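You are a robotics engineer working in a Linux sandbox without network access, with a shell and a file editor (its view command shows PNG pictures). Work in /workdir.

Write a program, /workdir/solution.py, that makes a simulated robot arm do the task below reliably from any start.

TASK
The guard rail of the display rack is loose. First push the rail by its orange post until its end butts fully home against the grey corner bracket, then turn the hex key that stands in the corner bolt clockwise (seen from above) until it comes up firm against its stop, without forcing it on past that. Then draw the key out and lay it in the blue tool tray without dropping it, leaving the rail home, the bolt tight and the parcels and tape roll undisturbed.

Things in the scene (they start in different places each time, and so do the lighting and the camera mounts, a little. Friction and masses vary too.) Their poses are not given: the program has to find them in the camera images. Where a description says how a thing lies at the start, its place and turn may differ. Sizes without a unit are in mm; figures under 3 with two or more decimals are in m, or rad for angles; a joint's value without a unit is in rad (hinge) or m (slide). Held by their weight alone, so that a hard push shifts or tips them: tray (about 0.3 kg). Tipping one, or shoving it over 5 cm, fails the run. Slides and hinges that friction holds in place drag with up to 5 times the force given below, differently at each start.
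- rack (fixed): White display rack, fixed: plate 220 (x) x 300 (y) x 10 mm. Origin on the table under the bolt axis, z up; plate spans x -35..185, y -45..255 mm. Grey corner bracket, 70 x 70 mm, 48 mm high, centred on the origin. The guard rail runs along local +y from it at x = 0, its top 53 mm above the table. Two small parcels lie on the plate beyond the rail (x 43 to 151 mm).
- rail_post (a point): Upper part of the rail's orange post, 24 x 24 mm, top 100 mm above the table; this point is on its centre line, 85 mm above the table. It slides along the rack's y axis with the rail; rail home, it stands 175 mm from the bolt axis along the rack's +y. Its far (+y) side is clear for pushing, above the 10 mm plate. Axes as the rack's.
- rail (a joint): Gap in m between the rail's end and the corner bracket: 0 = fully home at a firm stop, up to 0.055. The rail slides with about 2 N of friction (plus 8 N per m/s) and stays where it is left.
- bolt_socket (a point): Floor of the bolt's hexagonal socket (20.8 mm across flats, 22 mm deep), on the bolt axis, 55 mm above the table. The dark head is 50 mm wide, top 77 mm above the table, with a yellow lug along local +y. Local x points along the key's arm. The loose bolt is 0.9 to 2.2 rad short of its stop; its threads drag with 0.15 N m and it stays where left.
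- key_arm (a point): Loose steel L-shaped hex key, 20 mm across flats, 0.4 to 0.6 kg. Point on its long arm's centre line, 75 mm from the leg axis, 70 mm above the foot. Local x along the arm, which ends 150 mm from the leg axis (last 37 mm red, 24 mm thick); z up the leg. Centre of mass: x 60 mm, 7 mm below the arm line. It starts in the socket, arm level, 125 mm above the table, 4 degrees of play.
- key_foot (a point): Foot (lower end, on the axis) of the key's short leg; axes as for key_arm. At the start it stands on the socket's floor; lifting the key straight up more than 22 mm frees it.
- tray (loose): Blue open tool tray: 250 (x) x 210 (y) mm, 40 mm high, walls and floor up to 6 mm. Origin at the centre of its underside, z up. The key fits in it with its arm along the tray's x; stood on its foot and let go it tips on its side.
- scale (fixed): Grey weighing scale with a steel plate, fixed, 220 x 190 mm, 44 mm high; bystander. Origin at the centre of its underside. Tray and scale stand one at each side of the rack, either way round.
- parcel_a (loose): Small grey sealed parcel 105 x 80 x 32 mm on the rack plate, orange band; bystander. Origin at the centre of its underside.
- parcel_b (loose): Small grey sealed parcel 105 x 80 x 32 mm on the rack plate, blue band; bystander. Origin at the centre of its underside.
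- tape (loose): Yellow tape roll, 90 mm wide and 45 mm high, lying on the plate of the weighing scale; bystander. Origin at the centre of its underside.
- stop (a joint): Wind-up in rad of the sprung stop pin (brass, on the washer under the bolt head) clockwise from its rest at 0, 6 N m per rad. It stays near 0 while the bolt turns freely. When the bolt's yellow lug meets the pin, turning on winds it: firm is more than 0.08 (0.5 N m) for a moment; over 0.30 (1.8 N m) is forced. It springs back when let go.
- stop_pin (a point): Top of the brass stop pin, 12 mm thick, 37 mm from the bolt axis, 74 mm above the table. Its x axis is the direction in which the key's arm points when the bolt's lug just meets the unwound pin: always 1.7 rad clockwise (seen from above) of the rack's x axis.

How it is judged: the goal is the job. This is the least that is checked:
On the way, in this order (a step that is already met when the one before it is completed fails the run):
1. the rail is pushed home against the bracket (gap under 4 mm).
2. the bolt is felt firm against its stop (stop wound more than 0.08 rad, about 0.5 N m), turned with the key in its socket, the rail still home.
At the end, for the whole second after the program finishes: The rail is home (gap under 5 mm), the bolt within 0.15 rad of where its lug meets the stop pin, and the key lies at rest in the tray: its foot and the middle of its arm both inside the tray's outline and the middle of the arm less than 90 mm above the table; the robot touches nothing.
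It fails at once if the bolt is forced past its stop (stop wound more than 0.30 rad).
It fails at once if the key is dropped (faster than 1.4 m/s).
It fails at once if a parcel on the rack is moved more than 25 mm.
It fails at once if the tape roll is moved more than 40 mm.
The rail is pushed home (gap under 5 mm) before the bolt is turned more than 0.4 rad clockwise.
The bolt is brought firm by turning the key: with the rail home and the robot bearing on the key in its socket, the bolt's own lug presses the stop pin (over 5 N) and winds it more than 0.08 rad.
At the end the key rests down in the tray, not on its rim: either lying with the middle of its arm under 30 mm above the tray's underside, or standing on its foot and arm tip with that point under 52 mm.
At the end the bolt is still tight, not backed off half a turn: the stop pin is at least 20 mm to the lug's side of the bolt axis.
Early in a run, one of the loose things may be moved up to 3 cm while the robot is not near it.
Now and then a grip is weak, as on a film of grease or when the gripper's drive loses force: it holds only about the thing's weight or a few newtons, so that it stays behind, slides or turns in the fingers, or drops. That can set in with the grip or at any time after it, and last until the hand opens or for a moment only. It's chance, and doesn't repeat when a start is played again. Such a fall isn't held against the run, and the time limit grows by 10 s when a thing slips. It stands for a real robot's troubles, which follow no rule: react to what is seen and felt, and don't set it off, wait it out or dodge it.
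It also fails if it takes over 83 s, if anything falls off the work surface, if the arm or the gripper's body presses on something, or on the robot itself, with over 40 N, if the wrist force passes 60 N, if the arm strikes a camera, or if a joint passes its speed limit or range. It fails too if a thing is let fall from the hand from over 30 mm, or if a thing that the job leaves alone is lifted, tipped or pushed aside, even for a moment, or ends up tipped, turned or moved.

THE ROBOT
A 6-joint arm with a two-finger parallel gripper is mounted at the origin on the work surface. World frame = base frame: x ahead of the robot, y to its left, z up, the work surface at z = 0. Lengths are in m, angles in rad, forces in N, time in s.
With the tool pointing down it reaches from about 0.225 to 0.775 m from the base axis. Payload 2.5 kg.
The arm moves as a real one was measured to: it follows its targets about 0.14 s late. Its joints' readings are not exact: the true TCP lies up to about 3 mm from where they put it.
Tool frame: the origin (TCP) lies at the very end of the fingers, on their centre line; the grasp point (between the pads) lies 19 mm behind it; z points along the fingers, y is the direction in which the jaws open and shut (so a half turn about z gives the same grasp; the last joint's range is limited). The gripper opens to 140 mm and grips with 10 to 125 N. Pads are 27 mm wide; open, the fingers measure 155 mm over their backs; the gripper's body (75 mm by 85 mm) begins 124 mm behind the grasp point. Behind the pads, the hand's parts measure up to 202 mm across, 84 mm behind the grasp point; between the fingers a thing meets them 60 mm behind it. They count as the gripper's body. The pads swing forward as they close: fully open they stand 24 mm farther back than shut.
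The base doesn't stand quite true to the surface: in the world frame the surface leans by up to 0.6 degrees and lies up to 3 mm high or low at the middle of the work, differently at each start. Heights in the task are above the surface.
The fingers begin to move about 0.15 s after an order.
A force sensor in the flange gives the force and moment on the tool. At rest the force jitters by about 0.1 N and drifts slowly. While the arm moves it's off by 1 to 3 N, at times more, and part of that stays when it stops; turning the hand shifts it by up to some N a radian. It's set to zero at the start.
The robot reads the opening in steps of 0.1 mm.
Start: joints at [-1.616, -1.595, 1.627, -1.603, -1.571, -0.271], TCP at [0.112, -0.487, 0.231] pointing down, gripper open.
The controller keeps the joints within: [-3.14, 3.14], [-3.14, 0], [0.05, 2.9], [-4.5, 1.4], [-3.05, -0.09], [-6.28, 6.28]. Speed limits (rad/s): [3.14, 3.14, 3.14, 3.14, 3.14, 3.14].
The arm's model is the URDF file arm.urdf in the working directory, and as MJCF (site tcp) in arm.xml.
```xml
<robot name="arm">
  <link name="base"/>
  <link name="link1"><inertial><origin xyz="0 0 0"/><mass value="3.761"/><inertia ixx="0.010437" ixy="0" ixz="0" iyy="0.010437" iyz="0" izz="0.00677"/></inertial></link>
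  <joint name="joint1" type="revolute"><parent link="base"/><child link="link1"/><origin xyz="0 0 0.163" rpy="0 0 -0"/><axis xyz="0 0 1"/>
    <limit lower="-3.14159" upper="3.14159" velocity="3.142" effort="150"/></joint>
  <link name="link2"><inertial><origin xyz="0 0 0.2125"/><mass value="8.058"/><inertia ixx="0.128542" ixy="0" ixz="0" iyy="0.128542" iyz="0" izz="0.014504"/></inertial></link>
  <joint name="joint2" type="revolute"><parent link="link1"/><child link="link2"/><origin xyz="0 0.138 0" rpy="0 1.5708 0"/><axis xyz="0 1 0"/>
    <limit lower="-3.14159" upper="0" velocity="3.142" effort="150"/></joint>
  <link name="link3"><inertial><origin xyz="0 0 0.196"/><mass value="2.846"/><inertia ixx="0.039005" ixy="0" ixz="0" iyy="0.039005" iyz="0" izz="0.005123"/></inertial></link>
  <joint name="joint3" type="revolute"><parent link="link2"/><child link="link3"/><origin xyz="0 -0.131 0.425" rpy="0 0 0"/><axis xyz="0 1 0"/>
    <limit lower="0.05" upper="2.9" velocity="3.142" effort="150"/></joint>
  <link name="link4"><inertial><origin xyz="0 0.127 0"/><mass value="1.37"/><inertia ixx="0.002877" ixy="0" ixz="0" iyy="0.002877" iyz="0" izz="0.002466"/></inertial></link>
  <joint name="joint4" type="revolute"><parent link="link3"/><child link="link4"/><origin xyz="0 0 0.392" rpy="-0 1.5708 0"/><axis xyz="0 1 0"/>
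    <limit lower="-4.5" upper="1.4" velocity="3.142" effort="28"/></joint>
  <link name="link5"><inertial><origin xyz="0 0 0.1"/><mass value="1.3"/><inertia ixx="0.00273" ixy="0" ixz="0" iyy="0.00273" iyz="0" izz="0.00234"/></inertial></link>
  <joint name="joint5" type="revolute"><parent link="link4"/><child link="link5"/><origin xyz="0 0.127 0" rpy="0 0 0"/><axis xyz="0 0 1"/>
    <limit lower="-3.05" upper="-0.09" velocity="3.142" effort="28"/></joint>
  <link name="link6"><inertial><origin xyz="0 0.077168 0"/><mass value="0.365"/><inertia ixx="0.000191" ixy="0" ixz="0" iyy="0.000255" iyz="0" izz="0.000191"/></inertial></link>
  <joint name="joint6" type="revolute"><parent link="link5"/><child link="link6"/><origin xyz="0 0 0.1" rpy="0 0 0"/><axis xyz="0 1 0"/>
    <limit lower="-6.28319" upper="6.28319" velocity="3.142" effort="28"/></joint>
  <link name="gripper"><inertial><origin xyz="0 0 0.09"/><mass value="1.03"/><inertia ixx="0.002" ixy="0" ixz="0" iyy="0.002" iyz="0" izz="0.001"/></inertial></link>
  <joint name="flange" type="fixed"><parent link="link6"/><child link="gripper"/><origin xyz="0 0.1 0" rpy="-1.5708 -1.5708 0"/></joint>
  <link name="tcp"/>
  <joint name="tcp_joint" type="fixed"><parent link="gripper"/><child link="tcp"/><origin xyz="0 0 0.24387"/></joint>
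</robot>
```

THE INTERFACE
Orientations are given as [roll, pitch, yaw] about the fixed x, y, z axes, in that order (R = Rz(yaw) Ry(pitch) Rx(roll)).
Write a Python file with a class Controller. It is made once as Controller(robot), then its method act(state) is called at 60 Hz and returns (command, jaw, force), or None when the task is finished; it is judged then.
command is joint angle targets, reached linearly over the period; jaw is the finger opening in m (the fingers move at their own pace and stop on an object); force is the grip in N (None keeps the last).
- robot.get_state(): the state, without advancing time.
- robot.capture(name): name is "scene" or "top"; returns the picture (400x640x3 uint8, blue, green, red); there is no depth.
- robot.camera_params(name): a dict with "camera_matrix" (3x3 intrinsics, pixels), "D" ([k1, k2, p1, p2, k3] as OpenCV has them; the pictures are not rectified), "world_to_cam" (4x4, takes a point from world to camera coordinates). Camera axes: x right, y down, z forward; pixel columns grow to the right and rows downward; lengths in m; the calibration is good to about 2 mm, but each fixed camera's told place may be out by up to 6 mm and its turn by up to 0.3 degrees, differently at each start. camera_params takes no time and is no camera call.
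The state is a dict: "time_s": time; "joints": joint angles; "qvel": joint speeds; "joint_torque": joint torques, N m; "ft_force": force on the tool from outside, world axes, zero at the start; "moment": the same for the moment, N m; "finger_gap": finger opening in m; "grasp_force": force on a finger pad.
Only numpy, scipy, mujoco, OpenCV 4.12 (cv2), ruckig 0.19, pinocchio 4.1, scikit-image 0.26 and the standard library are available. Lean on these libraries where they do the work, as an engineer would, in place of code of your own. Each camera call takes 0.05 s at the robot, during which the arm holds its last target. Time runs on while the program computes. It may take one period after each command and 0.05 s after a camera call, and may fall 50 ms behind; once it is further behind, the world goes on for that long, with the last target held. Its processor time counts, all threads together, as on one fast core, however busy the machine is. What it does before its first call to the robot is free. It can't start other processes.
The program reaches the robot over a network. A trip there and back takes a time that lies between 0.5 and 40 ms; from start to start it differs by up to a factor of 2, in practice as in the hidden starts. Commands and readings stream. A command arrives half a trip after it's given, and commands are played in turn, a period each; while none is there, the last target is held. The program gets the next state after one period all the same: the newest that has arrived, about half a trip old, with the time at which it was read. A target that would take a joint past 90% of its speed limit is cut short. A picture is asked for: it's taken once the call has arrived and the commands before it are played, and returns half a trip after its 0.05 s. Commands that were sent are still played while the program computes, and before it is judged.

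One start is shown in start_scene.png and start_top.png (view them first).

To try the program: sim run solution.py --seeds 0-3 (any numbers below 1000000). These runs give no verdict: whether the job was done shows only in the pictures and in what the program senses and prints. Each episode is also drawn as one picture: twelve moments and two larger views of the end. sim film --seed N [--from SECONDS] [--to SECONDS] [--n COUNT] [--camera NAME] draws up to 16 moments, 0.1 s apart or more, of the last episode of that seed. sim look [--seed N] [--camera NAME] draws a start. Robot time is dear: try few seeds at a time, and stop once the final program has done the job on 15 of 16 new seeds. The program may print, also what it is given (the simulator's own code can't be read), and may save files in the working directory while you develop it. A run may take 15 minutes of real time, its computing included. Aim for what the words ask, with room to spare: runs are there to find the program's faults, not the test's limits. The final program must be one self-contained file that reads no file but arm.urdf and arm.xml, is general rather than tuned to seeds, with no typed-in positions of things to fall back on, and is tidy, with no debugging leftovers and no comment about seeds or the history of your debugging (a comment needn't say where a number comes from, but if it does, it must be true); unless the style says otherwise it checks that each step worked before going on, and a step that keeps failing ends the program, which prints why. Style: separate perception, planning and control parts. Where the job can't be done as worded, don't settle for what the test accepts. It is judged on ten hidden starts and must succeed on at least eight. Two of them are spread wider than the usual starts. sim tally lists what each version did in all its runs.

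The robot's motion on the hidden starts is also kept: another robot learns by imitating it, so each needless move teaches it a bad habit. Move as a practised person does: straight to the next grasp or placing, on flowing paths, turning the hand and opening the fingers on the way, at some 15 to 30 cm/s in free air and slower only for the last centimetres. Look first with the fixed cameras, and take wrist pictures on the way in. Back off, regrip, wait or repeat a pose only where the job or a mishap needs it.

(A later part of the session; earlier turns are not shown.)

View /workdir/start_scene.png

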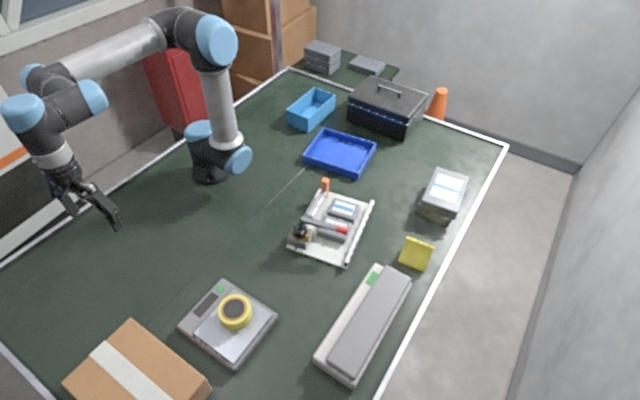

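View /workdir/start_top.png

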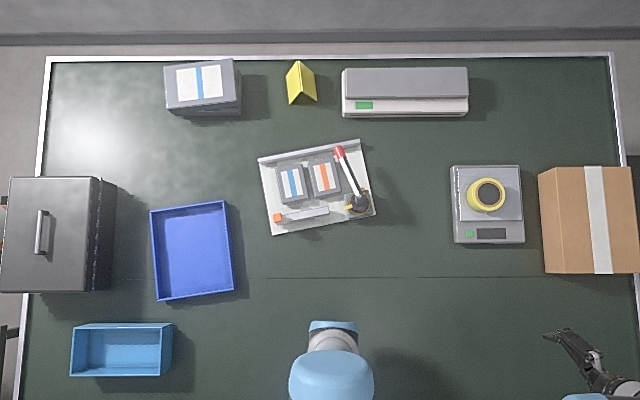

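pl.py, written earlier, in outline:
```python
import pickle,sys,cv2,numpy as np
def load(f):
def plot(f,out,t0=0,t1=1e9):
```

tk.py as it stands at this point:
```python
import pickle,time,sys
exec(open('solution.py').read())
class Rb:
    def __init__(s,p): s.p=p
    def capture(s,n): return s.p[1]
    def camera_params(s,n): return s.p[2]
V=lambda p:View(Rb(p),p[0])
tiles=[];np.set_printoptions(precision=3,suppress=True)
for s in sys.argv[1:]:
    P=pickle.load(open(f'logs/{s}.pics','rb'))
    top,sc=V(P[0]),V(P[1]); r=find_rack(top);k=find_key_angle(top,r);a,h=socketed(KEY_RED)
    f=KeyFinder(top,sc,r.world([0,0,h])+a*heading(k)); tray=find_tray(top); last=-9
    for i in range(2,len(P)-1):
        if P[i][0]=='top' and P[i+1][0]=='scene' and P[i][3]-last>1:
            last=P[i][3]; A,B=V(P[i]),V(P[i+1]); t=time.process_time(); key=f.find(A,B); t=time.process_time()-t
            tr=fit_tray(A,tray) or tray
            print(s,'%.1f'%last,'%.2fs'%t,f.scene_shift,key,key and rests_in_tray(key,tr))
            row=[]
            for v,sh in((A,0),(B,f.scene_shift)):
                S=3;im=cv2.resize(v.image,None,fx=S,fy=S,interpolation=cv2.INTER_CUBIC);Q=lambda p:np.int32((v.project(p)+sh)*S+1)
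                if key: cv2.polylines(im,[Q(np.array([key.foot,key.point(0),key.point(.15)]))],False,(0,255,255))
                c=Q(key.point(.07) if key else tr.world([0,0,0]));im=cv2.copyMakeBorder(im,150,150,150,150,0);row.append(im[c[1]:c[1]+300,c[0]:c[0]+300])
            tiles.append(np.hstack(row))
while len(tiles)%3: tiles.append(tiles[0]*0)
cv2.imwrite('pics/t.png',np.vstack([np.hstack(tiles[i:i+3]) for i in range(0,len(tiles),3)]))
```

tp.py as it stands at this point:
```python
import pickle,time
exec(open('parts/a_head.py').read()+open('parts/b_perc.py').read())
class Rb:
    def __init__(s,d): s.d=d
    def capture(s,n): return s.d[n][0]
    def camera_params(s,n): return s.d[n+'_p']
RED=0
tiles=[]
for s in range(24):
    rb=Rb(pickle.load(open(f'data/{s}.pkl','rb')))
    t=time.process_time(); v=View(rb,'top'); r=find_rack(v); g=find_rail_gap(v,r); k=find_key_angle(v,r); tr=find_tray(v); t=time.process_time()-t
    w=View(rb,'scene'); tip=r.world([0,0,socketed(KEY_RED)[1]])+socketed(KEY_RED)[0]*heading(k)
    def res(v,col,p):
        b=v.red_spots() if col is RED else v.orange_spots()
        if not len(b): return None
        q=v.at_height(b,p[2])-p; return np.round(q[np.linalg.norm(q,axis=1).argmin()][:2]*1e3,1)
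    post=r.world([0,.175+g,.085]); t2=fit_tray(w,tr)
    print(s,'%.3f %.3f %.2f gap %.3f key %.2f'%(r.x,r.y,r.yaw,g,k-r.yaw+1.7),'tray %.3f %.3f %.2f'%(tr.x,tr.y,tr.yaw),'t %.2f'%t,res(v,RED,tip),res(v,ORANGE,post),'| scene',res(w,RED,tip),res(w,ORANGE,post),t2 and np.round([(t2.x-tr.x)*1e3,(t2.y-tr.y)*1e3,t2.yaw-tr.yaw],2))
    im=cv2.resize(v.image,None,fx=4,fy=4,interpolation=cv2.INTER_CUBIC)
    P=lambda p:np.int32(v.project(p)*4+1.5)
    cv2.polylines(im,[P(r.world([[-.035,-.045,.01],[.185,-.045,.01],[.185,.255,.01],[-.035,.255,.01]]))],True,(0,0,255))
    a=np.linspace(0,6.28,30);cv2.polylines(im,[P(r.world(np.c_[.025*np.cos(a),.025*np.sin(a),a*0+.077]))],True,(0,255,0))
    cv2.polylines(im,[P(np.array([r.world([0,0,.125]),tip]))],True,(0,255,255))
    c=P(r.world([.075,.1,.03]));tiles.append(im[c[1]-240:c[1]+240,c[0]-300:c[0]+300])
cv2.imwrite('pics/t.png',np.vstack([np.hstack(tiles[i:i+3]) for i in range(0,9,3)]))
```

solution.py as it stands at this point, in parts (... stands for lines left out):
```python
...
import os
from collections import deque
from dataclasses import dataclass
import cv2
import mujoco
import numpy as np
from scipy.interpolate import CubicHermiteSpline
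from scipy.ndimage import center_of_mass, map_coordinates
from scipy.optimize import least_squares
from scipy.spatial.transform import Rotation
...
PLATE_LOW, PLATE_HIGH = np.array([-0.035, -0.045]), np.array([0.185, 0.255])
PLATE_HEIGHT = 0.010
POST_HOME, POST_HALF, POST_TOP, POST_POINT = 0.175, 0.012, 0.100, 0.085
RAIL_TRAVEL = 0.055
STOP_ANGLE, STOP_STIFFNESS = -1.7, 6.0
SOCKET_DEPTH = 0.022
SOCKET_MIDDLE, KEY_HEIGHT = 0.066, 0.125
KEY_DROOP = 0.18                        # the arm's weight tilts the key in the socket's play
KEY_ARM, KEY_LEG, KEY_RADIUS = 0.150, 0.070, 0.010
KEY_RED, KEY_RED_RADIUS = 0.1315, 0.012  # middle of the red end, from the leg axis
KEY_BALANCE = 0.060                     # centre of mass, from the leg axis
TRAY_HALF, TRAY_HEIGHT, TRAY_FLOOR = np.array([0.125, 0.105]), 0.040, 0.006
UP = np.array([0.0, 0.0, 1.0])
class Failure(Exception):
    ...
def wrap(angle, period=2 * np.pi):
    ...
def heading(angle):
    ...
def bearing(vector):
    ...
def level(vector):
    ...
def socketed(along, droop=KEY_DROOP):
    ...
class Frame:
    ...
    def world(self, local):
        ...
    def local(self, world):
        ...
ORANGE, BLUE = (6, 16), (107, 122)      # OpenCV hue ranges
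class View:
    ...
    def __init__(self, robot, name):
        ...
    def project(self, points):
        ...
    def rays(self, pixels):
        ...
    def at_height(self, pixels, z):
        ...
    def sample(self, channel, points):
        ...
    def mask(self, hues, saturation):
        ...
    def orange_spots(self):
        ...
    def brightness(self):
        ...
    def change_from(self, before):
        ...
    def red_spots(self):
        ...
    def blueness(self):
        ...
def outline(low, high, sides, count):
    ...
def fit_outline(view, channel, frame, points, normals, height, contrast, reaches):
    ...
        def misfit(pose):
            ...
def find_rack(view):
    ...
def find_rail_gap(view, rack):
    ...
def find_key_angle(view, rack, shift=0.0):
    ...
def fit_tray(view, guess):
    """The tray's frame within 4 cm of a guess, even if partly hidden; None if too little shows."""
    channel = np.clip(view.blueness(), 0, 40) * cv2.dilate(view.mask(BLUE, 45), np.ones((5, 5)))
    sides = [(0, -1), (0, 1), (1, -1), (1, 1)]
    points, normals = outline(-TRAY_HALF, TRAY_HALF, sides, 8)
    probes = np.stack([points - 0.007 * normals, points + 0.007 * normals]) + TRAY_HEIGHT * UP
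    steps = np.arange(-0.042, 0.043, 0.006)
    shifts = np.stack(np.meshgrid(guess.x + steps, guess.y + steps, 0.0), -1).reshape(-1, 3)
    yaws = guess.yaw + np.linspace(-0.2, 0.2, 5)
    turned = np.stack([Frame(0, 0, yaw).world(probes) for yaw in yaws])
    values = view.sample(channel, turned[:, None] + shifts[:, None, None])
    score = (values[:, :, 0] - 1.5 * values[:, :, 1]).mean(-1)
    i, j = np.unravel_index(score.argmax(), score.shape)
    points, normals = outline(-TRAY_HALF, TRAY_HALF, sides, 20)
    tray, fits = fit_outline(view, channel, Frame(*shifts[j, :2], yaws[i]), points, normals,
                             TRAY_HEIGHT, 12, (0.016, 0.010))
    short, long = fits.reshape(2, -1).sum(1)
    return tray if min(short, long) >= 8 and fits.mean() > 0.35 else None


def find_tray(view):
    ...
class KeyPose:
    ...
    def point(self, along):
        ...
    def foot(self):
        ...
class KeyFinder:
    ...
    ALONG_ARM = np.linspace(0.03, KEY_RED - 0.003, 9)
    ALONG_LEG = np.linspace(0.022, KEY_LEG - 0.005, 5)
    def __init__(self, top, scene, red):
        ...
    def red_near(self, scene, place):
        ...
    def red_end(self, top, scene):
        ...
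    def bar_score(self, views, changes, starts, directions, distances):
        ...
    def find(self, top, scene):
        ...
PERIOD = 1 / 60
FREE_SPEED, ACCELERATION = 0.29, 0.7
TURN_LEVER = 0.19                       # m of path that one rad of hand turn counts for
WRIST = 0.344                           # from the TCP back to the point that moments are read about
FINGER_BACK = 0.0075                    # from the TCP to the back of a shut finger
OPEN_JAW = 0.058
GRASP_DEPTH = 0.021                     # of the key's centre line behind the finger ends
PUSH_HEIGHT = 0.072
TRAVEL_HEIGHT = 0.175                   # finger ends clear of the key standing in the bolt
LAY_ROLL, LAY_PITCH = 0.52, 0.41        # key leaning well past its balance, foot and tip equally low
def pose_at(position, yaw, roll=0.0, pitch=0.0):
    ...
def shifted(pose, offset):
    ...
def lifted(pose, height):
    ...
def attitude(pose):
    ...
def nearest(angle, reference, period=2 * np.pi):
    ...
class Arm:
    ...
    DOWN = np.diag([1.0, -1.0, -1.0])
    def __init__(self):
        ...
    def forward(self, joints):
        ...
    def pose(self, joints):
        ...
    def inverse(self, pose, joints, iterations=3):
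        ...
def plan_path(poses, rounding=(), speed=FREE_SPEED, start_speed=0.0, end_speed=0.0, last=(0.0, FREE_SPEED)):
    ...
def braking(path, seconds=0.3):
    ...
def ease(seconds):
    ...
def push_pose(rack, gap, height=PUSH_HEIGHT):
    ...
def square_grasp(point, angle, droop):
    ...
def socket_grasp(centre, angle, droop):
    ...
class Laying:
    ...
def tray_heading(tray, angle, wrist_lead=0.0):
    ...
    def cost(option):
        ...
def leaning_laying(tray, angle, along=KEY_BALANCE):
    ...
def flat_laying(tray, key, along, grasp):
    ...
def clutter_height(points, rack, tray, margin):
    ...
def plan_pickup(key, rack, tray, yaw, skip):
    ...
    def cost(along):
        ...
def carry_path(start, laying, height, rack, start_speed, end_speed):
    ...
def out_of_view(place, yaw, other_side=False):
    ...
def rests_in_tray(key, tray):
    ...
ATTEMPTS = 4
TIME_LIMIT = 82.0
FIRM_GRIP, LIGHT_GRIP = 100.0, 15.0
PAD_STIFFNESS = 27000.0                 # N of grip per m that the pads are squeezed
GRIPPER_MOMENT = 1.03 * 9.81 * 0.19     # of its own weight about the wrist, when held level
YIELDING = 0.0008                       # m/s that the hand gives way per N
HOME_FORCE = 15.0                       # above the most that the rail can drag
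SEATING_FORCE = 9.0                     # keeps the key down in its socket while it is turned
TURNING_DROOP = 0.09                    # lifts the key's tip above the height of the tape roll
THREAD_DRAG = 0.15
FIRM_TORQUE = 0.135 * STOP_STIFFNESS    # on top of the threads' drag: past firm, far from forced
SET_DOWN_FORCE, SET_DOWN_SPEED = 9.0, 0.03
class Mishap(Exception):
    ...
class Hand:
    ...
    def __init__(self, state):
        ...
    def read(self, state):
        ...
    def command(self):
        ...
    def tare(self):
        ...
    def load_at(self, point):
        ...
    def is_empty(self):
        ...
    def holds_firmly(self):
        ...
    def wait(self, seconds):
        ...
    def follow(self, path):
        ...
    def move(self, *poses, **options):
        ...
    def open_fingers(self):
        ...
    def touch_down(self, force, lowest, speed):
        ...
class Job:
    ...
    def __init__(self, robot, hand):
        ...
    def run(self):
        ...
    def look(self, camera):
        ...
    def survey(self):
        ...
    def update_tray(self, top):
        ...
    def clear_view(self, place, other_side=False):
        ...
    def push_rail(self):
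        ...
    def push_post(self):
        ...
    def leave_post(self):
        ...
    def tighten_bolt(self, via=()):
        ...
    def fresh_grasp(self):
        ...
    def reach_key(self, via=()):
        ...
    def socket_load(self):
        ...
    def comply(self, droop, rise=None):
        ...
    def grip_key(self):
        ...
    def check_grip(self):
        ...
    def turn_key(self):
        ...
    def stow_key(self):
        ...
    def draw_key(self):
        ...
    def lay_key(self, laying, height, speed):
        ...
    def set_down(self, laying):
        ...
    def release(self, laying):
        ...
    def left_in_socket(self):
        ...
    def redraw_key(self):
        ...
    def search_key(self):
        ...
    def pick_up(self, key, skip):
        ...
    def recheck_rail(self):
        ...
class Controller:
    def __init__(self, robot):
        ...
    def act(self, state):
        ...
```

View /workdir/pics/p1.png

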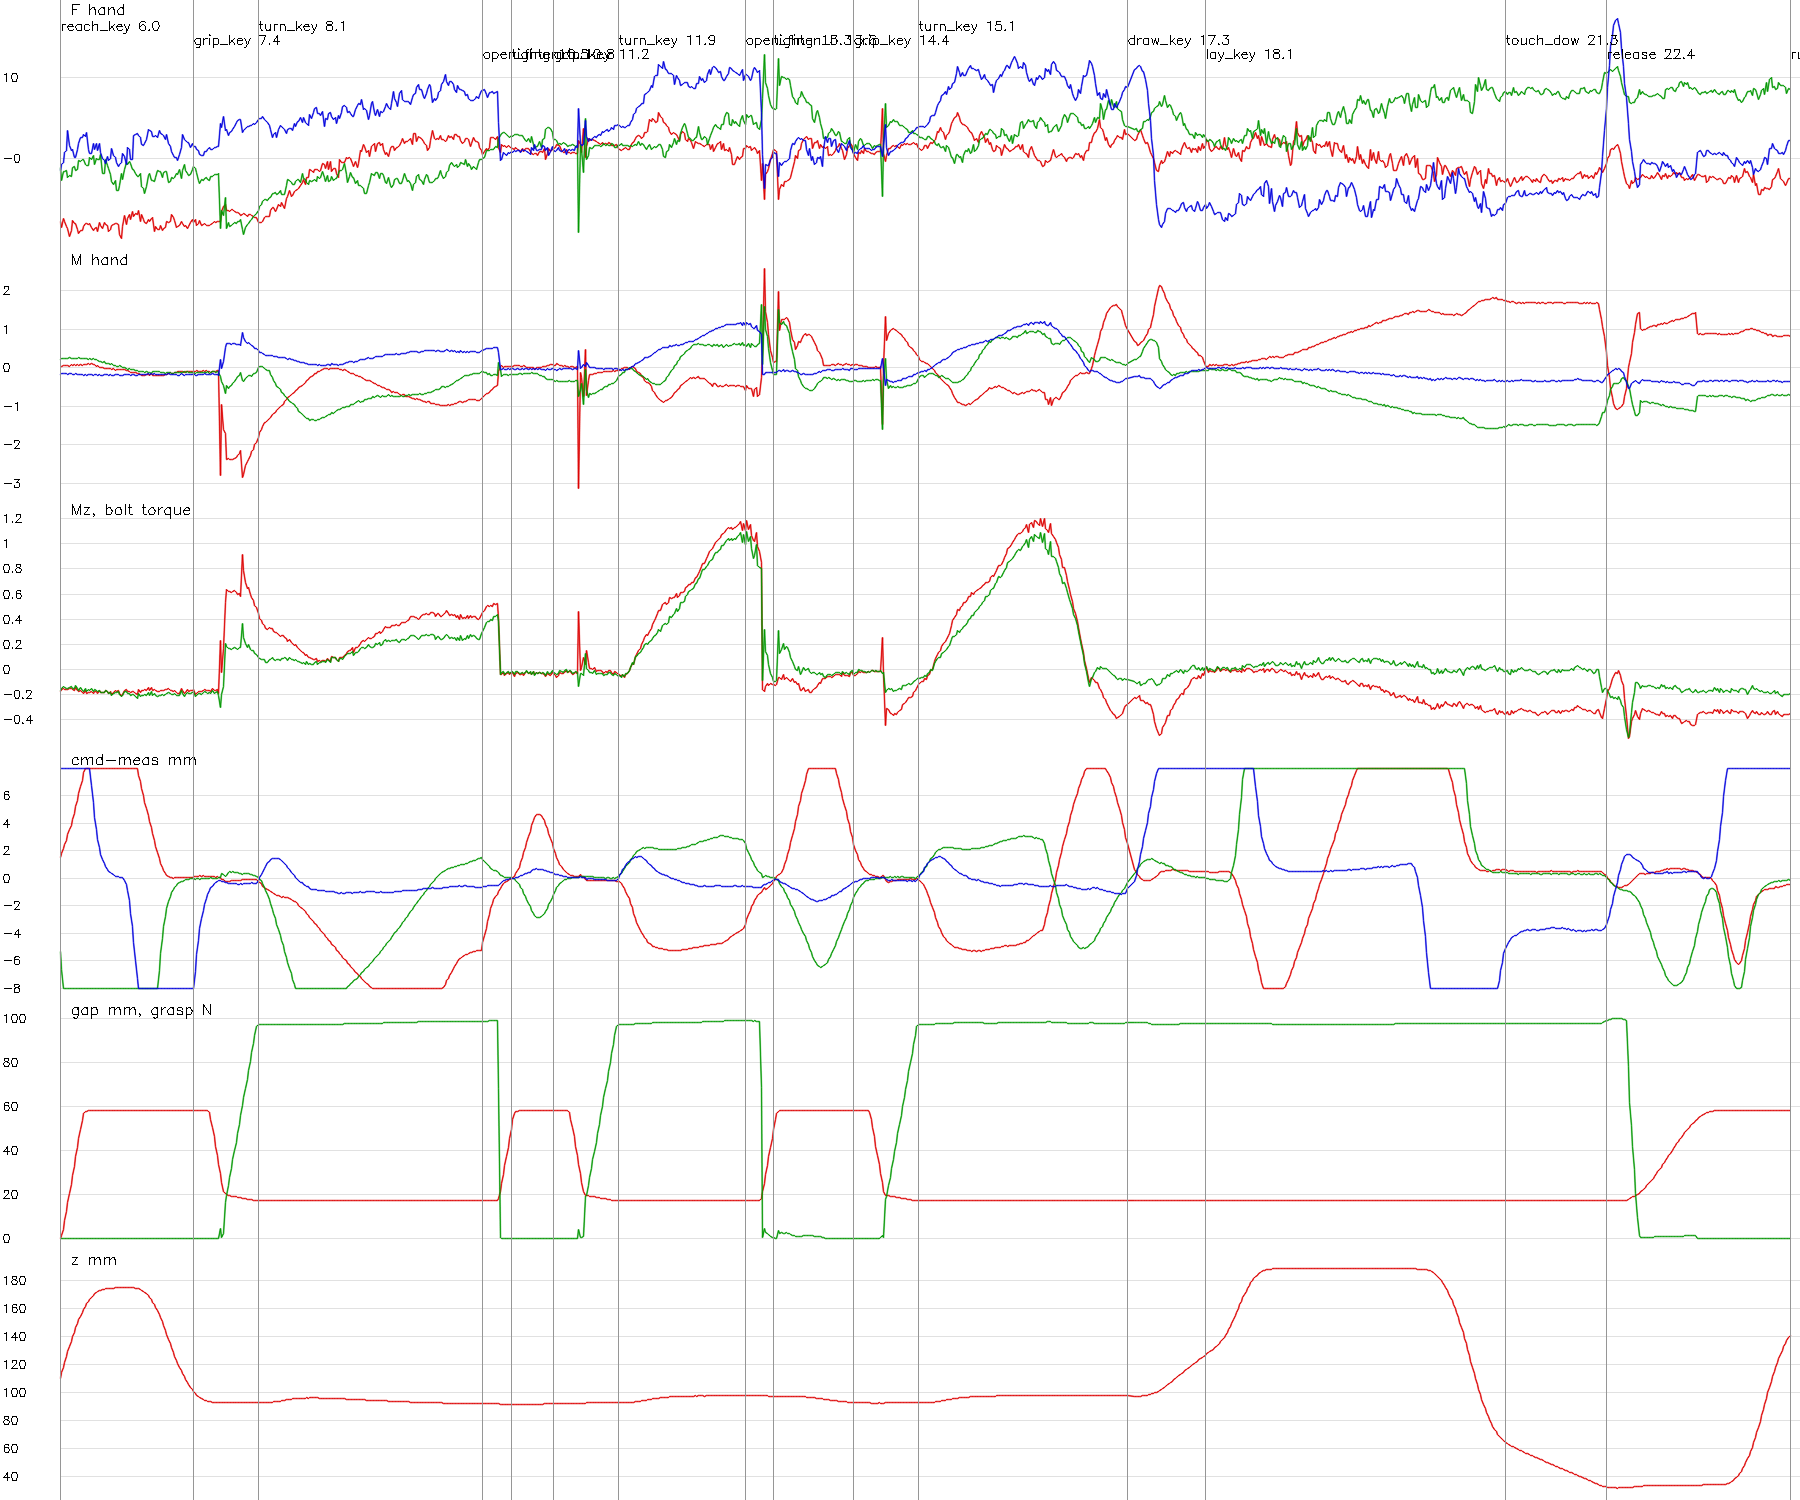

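```bash
cd /workdir; sed -i 's/TRAY_HEIGHT, 12, (0.016, 0.010))/TRAY_HEIGHT, 12, (0.024, 0.014, 0.008))/' parts/b_perc.py; cat parts/[abcd]_*.py > solution.py;  python tp.py | cut -d' ' -f1,9-12 | tr '\n' ';'; cat > tt.py <<'E'
exec(open('tk.py').read().split('tiles=[]')[0])
from pl import load
tiles=[]
for s in sys.argv[1:]:
    L=load(f'logs/{s}.pkl'); pu=[np.linalg.norm(l[5][:2])/.324 for l in L if l[0]=='push_post']
    if not os.path.exists(f'logs/{s}.pics'): continue
    P=pickle.load(open(f'logs/{s}.pics','rb')); t0=find_tray(V(P[0])); v=V(P[2]); t=time.process_time(); t1=fit_tray(v,t0); t=time.process_time()-t
    print(s,'rail %.1f'%np.median(pu[-40:-15]),t1 and np.round([(t1.x-t0.x)*1e3,(t1.y-t0.y)*1e3,t1.yaw-t0.yaw],2),'%.3f'%t)
    im=v.image.copy()
    for tr,c in((t0,(0,0,255)),(t1,(0,255,255))):
        if tr: cv2.polylines(im,[np.int32(v.project(tr.world([[x*.125,y*.105,.04] for x,y in((1,1),(1,-1),(-1,-1),(-1,1))]))+.5)],True,c)
    tiles.append(im)
while len(tiles)%3: tiles.append(tiles[0]*0)
cv2.imwrite('pics/t.png',np.vstack([np.hstack(tiles[i:i+3]) for i in range(0,len(tiles),3)]))
E
python tt.py s2 s3 s6 s7 s8 s9
```

View /workdir/pics/t.png

View /workdir/pics/film_40_9.png

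```text
0 tray 0.408 -0.319 0.03;1 tray 0.446 -0.403 0.14;2 tray 0.504 0.365 -0.05;3 tray 0.418 0.440 0.12;4 tray 0.512 0.431 -0.00;5 tray 0.418 -0.295 0.05;6 tray 0.482 0.424 0.09;7 tray 0.422 -0.406 -0.14;8 tray 0.428 0.359 -0.15;9 tray 0.398 -0.329 0.11;10 tray 0.356 -0.374 -0.00;11 tray 0.512 0.383 -0.05;12 tray 0.566 0.326 -0.13;13 tray 0.451 0.437 0.07;14 tray 0.389 0.288 0.06;15 tray 0.365 -0.332 0.08;16 tray 0.494 0.365 -0.11;17 tray 0.341 -0.401 0.13;18 tray 0.398 -0.397 0.12;19 tray 0.348 0.429 0.09;20 tray 0.442 -0.331 0.06;21 tray 0.343 0.293 -0.08;22 tray 0.490 0.462 0.04;23 tray 0.506 -0.304 0.12;s2 rail 5.5 [19.96 10.2   0.  ] 0.043
s3 rail 4.6 [24.94 -7.62  0.  ] 0.031
s6 rail 4.2 [17.5  -3.8  -0.03] 0.032
s7 rail 3.3 [-10.88  -8.49   0.  ] 0.028
s8 rail 9.2 [11.28  3.65  0.  ] 0.027
s9 rail 9.1 None 0.027
```

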